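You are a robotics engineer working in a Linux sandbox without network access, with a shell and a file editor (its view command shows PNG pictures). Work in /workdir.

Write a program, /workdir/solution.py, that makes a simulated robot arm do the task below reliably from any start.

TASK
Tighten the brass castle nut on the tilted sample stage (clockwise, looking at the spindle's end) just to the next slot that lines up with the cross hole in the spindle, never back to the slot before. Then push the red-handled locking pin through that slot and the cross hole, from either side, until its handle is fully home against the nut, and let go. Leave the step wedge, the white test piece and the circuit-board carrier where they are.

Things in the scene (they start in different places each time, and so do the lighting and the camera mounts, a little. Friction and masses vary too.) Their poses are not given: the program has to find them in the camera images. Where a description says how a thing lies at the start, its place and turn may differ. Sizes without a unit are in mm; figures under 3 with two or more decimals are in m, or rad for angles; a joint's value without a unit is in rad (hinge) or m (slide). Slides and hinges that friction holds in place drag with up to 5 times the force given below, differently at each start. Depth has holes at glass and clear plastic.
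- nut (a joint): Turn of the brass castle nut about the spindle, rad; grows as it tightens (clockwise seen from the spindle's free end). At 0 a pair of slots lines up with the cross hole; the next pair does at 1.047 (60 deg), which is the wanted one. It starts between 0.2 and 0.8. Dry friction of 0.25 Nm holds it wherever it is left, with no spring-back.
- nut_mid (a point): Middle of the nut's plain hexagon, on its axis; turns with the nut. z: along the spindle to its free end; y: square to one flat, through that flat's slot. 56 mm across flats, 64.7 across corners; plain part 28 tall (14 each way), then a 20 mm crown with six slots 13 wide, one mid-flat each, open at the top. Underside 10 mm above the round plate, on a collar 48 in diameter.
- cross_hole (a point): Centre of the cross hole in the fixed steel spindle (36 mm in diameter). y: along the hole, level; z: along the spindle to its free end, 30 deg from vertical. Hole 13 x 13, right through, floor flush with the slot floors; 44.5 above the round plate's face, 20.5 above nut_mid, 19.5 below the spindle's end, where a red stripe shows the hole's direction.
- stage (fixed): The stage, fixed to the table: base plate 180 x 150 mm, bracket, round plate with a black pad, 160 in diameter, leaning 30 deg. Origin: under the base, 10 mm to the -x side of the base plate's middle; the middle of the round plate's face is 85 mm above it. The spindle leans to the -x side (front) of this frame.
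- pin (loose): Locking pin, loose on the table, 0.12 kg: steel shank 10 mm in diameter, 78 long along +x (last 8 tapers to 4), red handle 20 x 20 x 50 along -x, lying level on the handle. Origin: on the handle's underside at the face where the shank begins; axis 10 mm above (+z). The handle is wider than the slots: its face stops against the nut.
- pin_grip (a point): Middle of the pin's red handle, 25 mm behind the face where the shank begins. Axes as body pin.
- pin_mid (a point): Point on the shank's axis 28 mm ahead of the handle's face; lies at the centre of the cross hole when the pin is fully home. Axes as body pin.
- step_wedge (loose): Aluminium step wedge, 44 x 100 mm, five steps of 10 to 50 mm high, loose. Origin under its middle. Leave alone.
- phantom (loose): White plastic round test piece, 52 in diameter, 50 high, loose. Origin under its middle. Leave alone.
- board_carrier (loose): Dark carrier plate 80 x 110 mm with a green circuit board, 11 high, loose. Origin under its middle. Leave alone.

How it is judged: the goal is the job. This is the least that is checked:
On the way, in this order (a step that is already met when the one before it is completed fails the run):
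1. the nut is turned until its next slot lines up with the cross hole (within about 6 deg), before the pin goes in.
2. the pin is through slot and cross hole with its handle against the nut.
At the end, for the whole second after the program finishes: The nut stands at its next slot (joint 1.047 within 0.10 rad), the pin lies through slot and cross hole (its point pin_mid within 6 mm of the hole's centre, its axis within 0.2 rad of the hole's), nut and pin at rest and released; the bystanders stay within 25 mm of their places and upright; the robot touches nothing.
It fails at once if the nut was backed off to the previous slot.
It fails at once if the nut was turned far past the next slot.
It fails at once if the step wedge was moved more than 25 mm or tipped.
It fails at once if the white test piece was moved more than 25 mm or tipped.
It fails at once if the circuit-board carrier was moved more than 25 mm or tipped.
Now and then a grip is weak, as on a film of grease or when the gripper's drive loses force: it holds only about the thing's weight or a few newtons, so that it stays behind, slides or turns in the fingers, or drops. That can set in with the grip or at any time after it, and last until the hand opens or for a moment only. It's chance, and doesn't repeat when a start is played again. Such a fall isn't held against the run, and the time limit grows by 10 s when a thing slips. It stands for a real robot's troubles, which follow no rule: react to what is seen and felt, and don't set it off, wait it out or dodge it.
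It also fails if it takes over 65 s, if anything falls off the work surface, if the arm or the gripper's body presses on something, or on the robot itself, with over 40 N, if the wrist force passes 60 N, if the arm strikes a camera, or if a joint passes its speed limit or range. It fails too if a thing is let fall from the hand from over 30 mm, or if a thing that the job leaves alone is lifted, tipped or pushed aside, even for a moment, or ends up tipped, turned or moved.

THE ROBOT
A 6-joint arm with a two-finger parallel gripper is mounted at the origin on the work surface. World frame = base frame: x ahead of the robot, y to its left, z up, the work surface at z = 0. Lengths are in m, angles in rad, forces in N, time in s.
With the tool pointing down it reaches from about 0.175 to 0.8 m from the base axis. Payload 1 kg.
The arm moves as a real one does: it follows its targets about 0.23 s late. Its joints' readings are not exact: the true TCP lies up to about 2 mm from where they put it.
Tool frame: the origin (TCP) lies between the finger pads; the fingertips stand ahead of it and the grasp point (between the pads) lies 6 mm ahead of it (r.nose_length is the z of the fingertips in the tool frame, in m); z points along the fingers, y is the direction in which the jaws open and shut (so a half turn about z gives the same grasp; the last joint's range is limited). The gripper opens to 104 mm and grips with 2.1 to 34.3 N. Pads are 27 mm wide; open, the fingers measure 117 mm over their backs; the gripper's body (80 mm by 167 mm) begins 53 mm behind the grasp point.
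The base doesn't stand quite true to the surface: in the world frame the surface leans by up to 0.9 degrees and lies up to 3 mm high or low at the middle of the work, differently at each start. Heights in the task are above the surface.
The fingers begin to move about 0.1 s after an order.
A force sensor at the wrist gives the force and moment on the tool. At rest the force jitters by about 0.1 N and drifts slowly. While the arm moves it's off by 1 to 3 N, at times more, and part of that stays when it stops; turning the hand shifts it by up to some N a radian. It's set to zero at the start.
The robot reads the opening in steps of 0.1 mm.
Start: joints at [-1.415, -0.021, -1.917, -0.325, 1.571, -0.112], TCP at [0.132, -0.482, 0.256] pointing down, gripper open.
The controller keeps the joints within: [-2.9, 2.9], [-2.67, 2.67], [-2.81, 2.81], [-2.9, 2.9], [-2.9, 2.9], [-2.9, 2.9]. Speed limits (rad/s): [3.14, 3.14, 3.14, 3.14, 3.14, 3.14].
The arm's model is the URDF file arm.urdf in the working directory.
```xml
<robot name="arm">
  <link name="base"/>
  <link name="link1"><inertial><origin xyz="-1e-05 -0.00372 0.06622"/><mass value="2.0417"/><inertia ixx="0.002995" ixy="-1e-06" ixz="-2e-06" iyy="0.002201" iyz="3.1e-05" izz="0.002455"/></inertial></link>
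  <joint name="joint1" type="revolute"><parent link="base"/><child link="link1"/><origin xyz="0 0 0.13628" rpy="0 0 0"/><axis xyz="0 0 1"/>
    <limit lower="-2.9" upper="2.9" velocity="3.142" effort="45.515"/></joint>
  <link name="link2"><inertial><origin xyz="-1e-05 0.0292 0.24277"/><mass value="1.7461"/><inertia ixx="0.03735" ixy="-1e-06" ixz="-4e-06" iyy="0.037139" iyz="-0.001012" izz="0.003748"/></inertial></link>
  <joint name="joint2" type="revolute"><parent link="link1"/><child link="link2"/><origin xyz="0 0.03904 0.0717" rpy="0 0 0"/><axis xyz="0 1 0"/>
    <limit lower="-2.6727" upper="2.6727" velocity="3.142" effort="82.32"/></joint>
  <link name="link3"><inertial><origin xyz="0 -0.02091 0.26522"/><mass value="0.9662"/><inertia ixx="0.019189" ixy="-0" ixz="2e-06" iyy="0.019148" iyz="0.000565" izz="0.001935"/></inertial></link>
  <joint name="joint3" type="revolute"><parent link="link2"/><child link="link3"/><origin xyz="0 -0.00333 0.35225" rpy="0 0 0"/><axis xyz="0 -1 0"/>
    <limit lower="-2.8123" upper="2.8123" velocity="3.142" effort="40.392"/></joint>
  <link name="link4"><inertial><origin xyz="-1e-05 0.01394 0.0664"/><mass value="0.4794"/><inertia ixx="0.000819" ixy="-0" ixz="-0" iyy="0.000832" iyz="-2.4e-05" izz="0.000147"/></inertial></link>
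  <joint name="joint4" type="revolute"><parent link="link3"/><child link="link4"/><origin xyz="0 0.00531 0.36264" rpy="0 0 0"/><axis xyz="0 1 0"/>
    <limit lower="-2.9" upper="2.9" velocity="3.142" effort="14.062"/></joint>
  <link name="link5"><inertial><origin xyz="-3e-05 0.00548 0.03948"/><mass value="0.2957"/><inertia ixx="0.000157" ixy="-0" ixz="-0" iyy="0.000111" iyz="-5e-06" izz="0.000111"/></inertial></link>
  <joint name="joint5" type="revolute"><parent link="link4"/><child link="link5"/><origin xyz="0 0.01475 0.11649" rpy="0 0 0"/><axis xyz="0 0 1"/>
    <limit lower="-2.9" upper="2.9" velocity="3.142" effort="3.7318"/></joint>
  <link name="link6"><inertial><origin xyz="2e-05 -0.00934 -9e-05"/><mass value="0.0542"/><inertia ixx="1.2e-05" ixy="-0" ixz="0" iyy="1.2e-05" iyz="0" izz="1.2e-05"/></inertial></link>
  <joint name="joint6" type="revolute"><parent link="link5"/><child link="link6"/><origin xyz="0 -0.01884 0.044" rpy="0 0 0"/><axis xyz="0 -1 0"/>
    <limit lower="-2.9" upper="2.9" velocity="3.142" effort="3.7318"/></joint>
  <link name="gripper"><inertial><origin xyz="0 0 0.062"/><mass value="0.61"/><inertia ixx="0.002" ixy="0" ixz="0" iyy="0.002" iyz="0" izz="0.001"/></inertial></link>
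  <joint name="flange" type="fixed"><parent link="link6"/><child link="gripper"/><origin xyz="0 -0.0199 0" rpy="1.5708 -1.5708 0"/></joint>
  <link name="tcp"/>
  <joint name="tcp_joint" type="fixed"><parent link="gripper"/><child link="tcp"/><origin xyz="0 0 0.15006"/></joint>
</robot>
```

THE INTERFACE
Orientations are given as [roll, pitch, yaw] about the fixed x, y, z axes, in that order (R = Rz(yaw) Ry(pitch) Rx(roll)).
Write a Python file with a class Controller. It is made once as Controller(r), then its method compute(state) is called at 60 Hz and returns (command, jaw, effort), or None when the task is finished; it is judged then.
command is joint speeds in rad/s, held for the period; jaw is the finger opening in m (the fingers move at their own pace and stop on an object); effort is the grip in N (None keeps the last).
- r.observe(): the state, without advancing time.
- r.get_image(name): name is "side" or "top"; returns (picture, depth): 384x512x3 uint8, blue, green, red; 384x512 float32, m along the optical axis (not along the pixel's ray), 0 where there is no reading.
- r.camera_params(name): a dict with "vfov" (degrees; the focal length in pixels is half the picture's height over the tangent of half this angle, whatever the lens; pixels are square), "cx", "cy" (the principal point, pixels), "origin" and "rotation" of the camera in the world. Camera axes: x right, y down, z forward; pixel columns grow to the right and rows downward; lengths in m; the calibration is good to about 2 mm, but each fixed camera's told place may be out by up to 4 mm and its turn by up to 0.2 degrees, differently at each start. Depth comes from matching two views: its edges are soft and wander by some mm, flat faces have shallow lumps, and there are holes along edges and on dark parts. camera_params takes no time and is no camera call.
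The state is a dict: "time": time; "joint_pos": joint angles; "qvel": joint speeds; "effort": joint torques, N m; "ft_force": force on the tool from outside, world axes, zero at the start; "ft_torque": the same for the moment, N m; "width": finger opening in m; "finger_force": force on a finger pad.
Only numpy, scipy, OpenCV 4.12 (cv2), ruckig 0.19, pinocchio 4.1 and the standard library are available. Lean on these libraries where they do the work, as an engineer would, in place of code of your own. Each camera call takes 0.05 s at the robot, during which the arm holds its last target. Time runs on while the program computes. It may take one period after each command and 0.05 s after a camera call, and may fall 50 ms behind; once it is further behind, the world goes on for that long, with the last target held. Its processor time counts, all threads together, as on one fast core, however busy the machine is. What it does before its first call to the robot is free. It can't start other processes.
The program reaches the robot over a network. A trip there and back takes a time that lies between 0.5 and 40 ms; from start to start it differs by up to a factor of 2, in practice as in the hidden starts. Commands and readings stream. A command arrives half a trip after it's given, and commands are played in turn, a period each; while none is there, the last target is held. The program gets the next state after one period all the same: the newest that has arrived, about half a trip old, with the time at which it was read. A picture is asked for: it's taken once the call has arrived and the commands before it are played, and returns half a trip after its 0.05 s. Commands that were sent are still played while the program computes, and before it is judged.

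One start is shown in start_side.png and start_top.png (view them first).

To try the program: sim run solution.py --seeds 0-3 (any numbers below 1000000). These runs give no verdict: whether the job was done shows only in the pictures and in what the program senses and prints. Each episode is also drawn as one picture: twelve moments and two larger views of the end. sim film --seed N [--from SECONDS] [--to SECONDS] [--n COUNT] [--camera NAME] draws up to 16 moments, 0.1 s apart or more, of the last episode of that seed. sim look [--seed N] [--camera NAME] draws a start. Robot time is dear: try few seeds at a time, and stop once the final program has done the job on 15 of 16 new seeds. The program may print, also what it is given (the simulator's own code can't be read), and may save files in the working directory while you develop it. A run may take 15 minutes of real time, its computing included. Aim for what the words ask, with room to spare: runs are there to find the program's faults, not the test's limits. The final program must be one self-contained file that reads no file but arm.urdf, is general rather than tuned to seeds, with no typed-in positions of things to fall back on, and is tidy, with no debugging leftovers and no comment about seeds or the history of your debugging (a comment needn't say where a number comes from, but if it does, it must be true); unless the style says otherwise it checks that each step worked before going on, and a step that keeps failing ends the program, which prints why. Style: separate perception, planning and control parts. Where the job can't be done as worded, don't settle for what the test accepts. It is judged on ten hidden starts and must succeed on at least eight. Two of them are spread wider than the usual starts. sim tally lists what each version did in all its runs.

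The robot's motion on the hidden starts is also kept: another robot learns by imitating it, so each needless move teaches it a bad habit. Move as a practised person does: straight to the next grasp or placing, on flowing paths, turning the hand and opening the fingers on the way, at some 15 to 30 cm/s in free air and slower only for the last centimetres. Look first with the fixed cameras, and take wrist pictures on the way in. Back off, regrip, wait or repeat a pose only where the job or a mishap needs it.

```bash
cd /workdir; ls -la; cat arm.urdf | head -50; sim --help; nproc
```

View /workdir/start_side.png

View /workdir/start_top.png

```text
total 496
drwxr-xr-x  3 agent agent   4096 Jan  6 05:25 .
drwxr-xr-x 23 root  root    4096 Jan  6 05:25 ..
-rw-r--r--  1 agent agent   3043 Jan  1  1970 arm.urdf
drwxr-xr-x  2 agent agent   4096 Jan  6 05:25 pics
-rw-r--r--  1 agent agent 265619 Jan  1  1970 start_side.png
-rw-r--r--  1 agent agent 221279 Jan  1  1970 start_top.png
<robot name="arm">
  <link name="base"/>
  <link name="link1"><inertial><origin xyz="-1e-05 -0.00372 0.06622"/><mass value="2.0417"/><inertia ixx="0.002995" ixy="-1e-06" ixz="-2e-06" iyy="0.002201" iyz="3.1e-05" izz="0.002455"/></inertial></link>
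  <joint name="joint1" type="revolute"><parent link="base"/><child link="link1"/><origin xyz="0 0 0.13628" rpy="0 0 0"/><axis xyz="0 0 1"/>
    <limit lower="-2.9" upper="2.9" velocity="3.142" effort="45.515"/></joint>
  <link name="link2"><inertial><origin xyz="-1e-05 0.0292 0.24277"/><mass value="1.7461"/><inertia ixx="0.03735" ixy="-1e-06" ixz="-4e-06" iyy="0.037139" iyz="-0.001012" izz="0.003748"/></inertial></link>
  <joint name="joint2" type="revolute"><parent link="link1"/><child link="link2"/><origin xyz="0 0.03904 0.0717" rpy="0 0 0"/><axis xyz="0 1 0"/>
    <limit lower="-2.6727" upper="2.6727" velocity="3.142" effort="82.32"/></joint>
  <link name="link3"><inertial><origin xyz="0 -0.02091 0.26522"/><mass value="0.9662"/><inertia ixx="0.019189" ixy="-0" ixz="2e-06" iyy="0.019148" iyz="0.000565" izz="0.001935"/></inertial></link>
  <joint name="joint3" type="revolute"><parent link="link2"/><child link="link3"/><origin xyz="0 -0.00333 0.35225" rpy="0 0 0"/><axis xyz="0 -1 0"/>
    <limit lower="-2.8123" upper="2.8123" velocity="3.142" effort="40.392"/></joint>
  <link name="link4"><inertial><origin xyz="-1e-05 0.01394 0.0664"/><mass value="0.4794"/><inertia ixx="0.000819" ixy="-0" ixz="-0" iyy="0.000832" iyz="-2.4e-05" izz="0.000147"/></inertial></link>
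  <joint name="joint4" type="revolute"><parent link="link3"/><child link="link4"/><origin xyz="0 0.00531 0.36264" rpy="0 0 0"/><axis xyz="0 1 0"/>
    <limit lower="-2.9" upper="2.9" velocity="3.142" effort="14.062"/></joint>
  <link name="link5"><inertial><origin xyz="-3e-05 0.00548 0.03948"/><mass value="0.2957"/><inertia ixx="0.000157" ixy="-0" ixz="-0" iyy="0.000111" iyz="-5e-06" izz="0.000111"/></inertial></link>
  <joint name="joint5" type="revolute"><parent link="link4"/><child link="link5"/><origin xyz="0 0.01475 0.11649" rpy="0 0 0"/><axis xyz="0 0 1"/>
    <limit lower="-2.9" upper="2.9" velocity="3.142" effort="3.7318"/></joint>
  <link name="link6"><inertial><origin xyz="2e-05 -0.00934 -9e-05"/><mass value="0.0542"/><inertia ixx="1.2e-05" ixy="-0" ixz="0" iyy="1.2e-05" iyz="0" izz="1.2e-05"/></inertial></link>
  <joint name="joint6" type="revolute"><parent link="link5"/><child link="link6"/><origin xyz="0 -0.01884 0.044" rpy="0 0 0"/><axis xyz="0 -1 0"/>
    <limit lower="-2.9" upper="2.9" velocity="3.142" effort="3.7318"/></joint>
  <link name="gripper"><inertial><origin xyz="0 0 0.062"/><mass value="0.61"/><inertia ixx="0.002" ixy="0" ixz="0" iyy="0.002" iyz="0" izz="0.001"/></inertial></link>
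  <joint name="flange" type="fixed"><parent link="link6"/><child link="gripper"/><origin xyz="0 -0.0199 0" rpy="1.5708 -1.5708 0"/></joint>
  <link name="tcp"/>
  <joint name="tcp_joint" type="fixed"><parent link="gripper"/><child link="tcp"/><origin xyz="0 0 0.15006"/></joint>
</robot>usage: sim [-h] {run,look,film,tally} ...

positional arguments:
  {run,look,film,tally}

options:
  -h, --help            show this help message and exit
4
```

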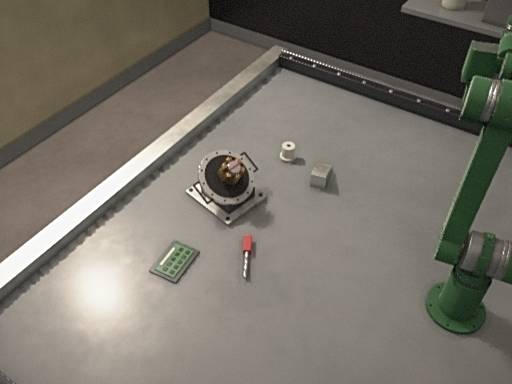

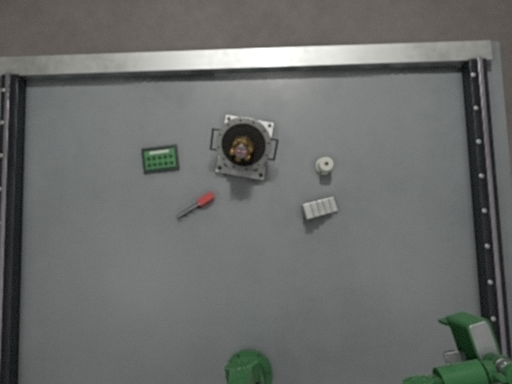

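```bash
cd /workdir; sim run --help; sim look --help; sim film --help; sim tally; ls pics; python3 -c "import matplotlib; print(matplotlib.__version__)"; python3 --version; pip list 2>/dev/null
```

```bash
cd /workdir; mkdir -p dev data; cat > dev/grab.py <<'E'
import numpy as np, pickle, time, os
class Controller:
    def __init__(s, r):
        s.r=r
        print([a for a in dir(r) if not a.startswith('_')], r.nose_length)
        d={'state':r.observe()}
        for n in ('side','top'):
            d[n+'_p']=r.camera_params(n)
            d[n]=[r.get_image(n) for i in range(4)]
        print(d['state'],d['side_p'],d['top_p'], r.observe()['time'])
        k=len(os.listdir('/workdir/data'))
        pickle.dump(d,open('/workdir/data/g%02d_%d.pkl'%(k,os.getpid()),'wb'))
    def compute(s,state):
        return None
E
sim run dev/grab.py --seeds 0-0; ls data pics
```

```text
usage: sim run [-h] [--seeds SEEDS] [--film] program

positional arguments:
  program

options:
  -h, --help     show this help message and exit
  --seeds SEEDS
  --film
usage: sim look [-h] [--seed SEED] [--camera CAMERA]

options:
  -h, --help       show this help message and exit
  --seed SEED
  --camera CAMERA
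usage: sim film [-h] [--seed SEED] [--from START] [--to STOP] [--n N]
                [--camera CAMERA]

options:
  -h, --help       show this help message and exit
  --seed SEED
  --from START
  --to STOP
  --n N
  --camera CAMERA
no runs yet
Python 3.13.15
Traceback (most recent call last):
  File "<string>", line 1, in <module>
    import matplotlib; print(matplotlib.__version__)
    ^^^^^^^^^^^^^^^^^
ModuleNotFoundError: No module named 'matplotlib'
```

```text
seed 0: ran (1.74 s)
  peaks (forces smoothed over 0.04 s; joint_speed as a share of its limit): {'wrist_N': 0.27, 'joint_speed': 0.0}
  printed:
    ['Unreachable', 'camera_params', 'get_image', 'nose_length', 'observe'] 0.017
    {'time': 0.0, 'joint_pos': array([-1.41271497, -0.01917182, -1.92031094, -0.32008092,  1.57145794,
           -0.11184778]), 'qvel': array([ 4.62175019e-04, -1.50242518e-03,  2.98044142e-03, -9.36290613e-03,
           -1.33264783e-03, -3.48705837e-05]), 'effort': array([-1.91834229e-02, -8.40153537e+00,  9.12353008e+00, -1.81869871e+00,
           -1.08640331e-03,  2.03916679e-03]), 'ft_force': array([0., 0., 0.]), 'ft_torque': array([-2.88909522e-05, -4.06504928e-04,  2.45899059e-04]), 'finger_force': 0.0, 'width': 0.103779} {'vfov': 42.62009614763782, 'cx': 265.3941345135237, 'cy': 185.1811468210588, 'origin': array([0.05020088, 0.76800015, 1.00608851]), 'rotation': array([-2.34702095, -0.00882594, -2.58646242])} {'vfov': 49.11925061283753, 'cx': 243.06121564543344, 'cy': 194.91956798760103, 'origin': array([ 0.38273524, -0.02952962,  1.23114199]), 'rotation': array([-3.01258605,  0.00623045, -1.57670651])} 0.4417
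1 run
data:
g00_923.pkl

pics:
```

```bash
cd /workdir; rm data/*; for s in 0 1 2 3 4 5 6 7; do sim run dev/grab.py --seeds $s-$s >/dev/null; mv data/g0*_*.pkl dev/s$s.pkl; done; ls dev pics; sim look --seed 1; sim look --seed 1 --camera foo; ls . pics
```

```text
dev:
grab.py
s0.pkl
s1.pkl
s2.pkl
s3.pkl
s4.pkl
s5.pkl
s6.pkl
s7.pkl

pics:
picture: /workdir/pics/look_1.png
.:
arm.urdf
data
dev
pics
start_side.png
start_top.png

pics:
look_1.png
refused: cameras: side, top
```

```bash
cd /workdir; cat > dev/view.py <<'E'
import pickle,numpy as np,cv2,sys
from scipy.spatial.transform import Rotation as Ro
def cloud(p,d):
    f=192/np.tan(np.radians(p['vfov'])/2);R=Ro.from_euler('xyz',p['rotation']).as_matrix()
    v,u=np.mgrid[:384,:512]
    return np.stack([(u-p['cx'])/f*d,(v-p['cy'])/f*d,d],-1)@R.T+p['origin']
rows=[];ov=[]
for s in range(8):
    D=pickle.load(open(f'dev/s{s}.pkl','rb'));row=[]
    ov.append(D['top'][0][0])
    for n in('top','side'):
        im,d=D[n][0];P=cloud(D[n+'_p'],d)
        m=(P[...,2]>0.11)&(P[...,2]<.2)&(P[...,0]>.25)&(P[...,0]<.75)&(abs(P[...,1])<.3)&(d>0)
        v,u=np.nonzero(m);u=int(np.median(u));v=int(np.median(v))
        print(s,n,np.median(P[m],0),D[n+'_p'])
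        c=lambda a:cv2.resize(a[v-32:v+32,u-32:u+32],None,fx=6,fy=6,interpolation=cv2.INTER_NEAREST)
        z=cv2.applyColorMap(np.clip((P[...,2]-.04)/.12*255,0,255).astype('u1'),cv2.COLORMAP_TURBO);z[d==0]=0
        row+=[c(im),c(z)]
    rows.append(np.hstack(row))
cv2.imwrite('pics/a.png',np.vstack(rows[:4]));cv2.imwrite('pics/b.png',np.vstack(rows[4:]))
cv2.imwrite('pics/c.png',np.vstack([np.hstack(ov[:4]),np.hstack(ov[4:])]))
E
python3 dev/view.py
```

View /workdir/pics/a.png

View /workdir/pics/c.png

View /workdir/pics/look_1.png

```text
0 top [ 0.5532007  -0.0390887   0.12022701] {'vfov': 49.11925061283753, 'cx': 243.06121564543344, 'cy': 194.91956798760103, 'origin': array([ 0.38273524, -0.02952962,  1.23114199]), 'rotation': array([-3.01258605,  0.00623045, -1.57670651])}
0 side [ 0.52389522 -0.02625927  0.11951478] {'vfov': 42.62009614763782, 'cx': 265.3941345135237, 'cy': 185.1811468210588, 'origin': array([0.05020088, 0.76800015, 1.00608851]), 'rotation': array([-2.34702095, -0.00882594, -2.58646242])}
1 top [0.55851133 0.04888157 0.12573497] {'vfov': 49.11925061283753, 'cx': 243.06121564543344, 'cy': 194.91956798760103, 'origin': array([ 0.38294178, -0.00840324,  1.25289357]), 'rotation': array([-3.01578285e+00,  1.09490133e-03, -1.59089662e+00])}
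1 side [0.56042288 0.04824727 0.12281237] {'vfov': 42.62009614763782, 'cx': 265.3941345135237, 'cy': 185.1811468210588, 'origin': array([0.06204248, 0.79174179, 1.01593926]), 'rotation': array([-2.35251677,  0.00480891, -2.61825194])}
2 top [ 0.46733579 -0.10017784  0.11780461] {'vfov': 49.11925061283753, 'cx': 243.06121564543344, 'cy': 194.91956798760103, 'origin': array([ 0.37375114, -0.00456984,  1.25341231]), 'rotation': array([-3.00633279, -0.01694472, -1.55601799])}
2 side [ 0.45139226 -0.08814732  0.1226443 ] {'vfov': 42.62009614763782, 'cx': 265.3941345135237, 'cy': 185.1811468210588, 'origin': array([0.04244398, 0.78283232, 1.03878917]), 'rotation': array([-2.35092624,  0.00452496, -2.59107315])}
3 top [ 0.6002526  -0.08871486  0.1209246 ] {'vfov': 49.11925061283753, 'cx': 243.06121564543344, 'cy': 194.91956798760103, 'origin': array([ 0.37166267, -0.01385576,  1.25112155]), 'rotation': array([-3.02305089,  0.01280543, -1.54739497])}
3 side [ 0.57303468 -0.07187836  0.12121882] {'vfov': 42.62009614763782, 'cx': 265.3941345135237, 'cy': 185.1811468210588, 'origin': array([0.01473935, 0.79401981, 0.99017731]), 'rotation': array([-2.31127365,  0.0060787 , -2.60053387])}
4 top [0.62573797 0.03033703 0.12088051] {'vfov': 49.11925061283753, 'cx': 243.06121564543344, 'cy': 194.91956798760103, 'origin': array([ 0.37911903, -0.01891633,  1.25978088]), 'rotation': array([-3.00950473,  0.0112837 , -1.55764871])}
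4 side [0.5895841  0.04587748 0.12363252] {'vfov': 42.62009614763782, 'cx': 265.3941345135237, 'cy': 185.1811468210588, 'origin': array([0.07424436, 0.7671759 , 1.030332  ]), 'rotation': array([-2.36588537, -0.01241631, -2.62838649])}
5 top [ 0.62608456 -0.07994659  0.12519158] {'vfov': 49.11925061283753, 'cx': 243.06121564543344, 'cy': 194.91956798760103, 'origin': array([ 0.37664373, -0.01294735,  1.24178641]), 'rotation': array([-3.01752197, -0.00415257, -1.58558501])}
5 side [ 0.63054224 -0.07678323  0.11966291] {'vfov': 42.62009614763782, 'cx': 265.3941345135237, 'cy': 185.1811468210588, 'origin': array([0.03386334, 0.77464869, 1.02474875]), 'rotation': array([-2.3425478 ,  0.02634612, -2.61467957])}
6 top [0.55339728 0.06798657 0.12149285] {'vfov': 49.11925061283753, 'cx': 243.06121564543344, 'cy': 194.91956798760103, 'origin': array([ 0.41766442, -0.02668374,  1.24707389]), 'rotation': array([-3.04001671e+00,  7.57373024e-04, -1.55888539e+00])}
6 side [0.54126778 0.0754242  0.12211975] {'vfov': 42.62009614763782, 'cx': 265.3941345135237, 'cy': 185.1811468210588, 'origin': array([0.06174829, 0.77241268, 1.01787257]), 'rotation': array([-2.34117697, -0.0264032 , -2.59954018])}
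7 top [0.61237527 0.10283844 0.11948202] {'vfov': 49.11925061283753, 'cx': 243.06121564543344, 'cy': 194.91956798760103, 'origin': array([ 0.35600621, -0.03284382,  1.2347816 ]), 'rotation': array([-2.99383958,  0.02476496, -1.5419068 ])}
7 side [0.62496099 0.12068333 0.12116833] {'vfov': 42.62009614763782, 'cx': 265.3941345135237, 'cy': 185.1811468210588, 'origin': array([0.02482827, 0.75857713, 1.02334912]), 'rotation': array([-2.3716167 ,  0.03245616, -2.60623512])}
```

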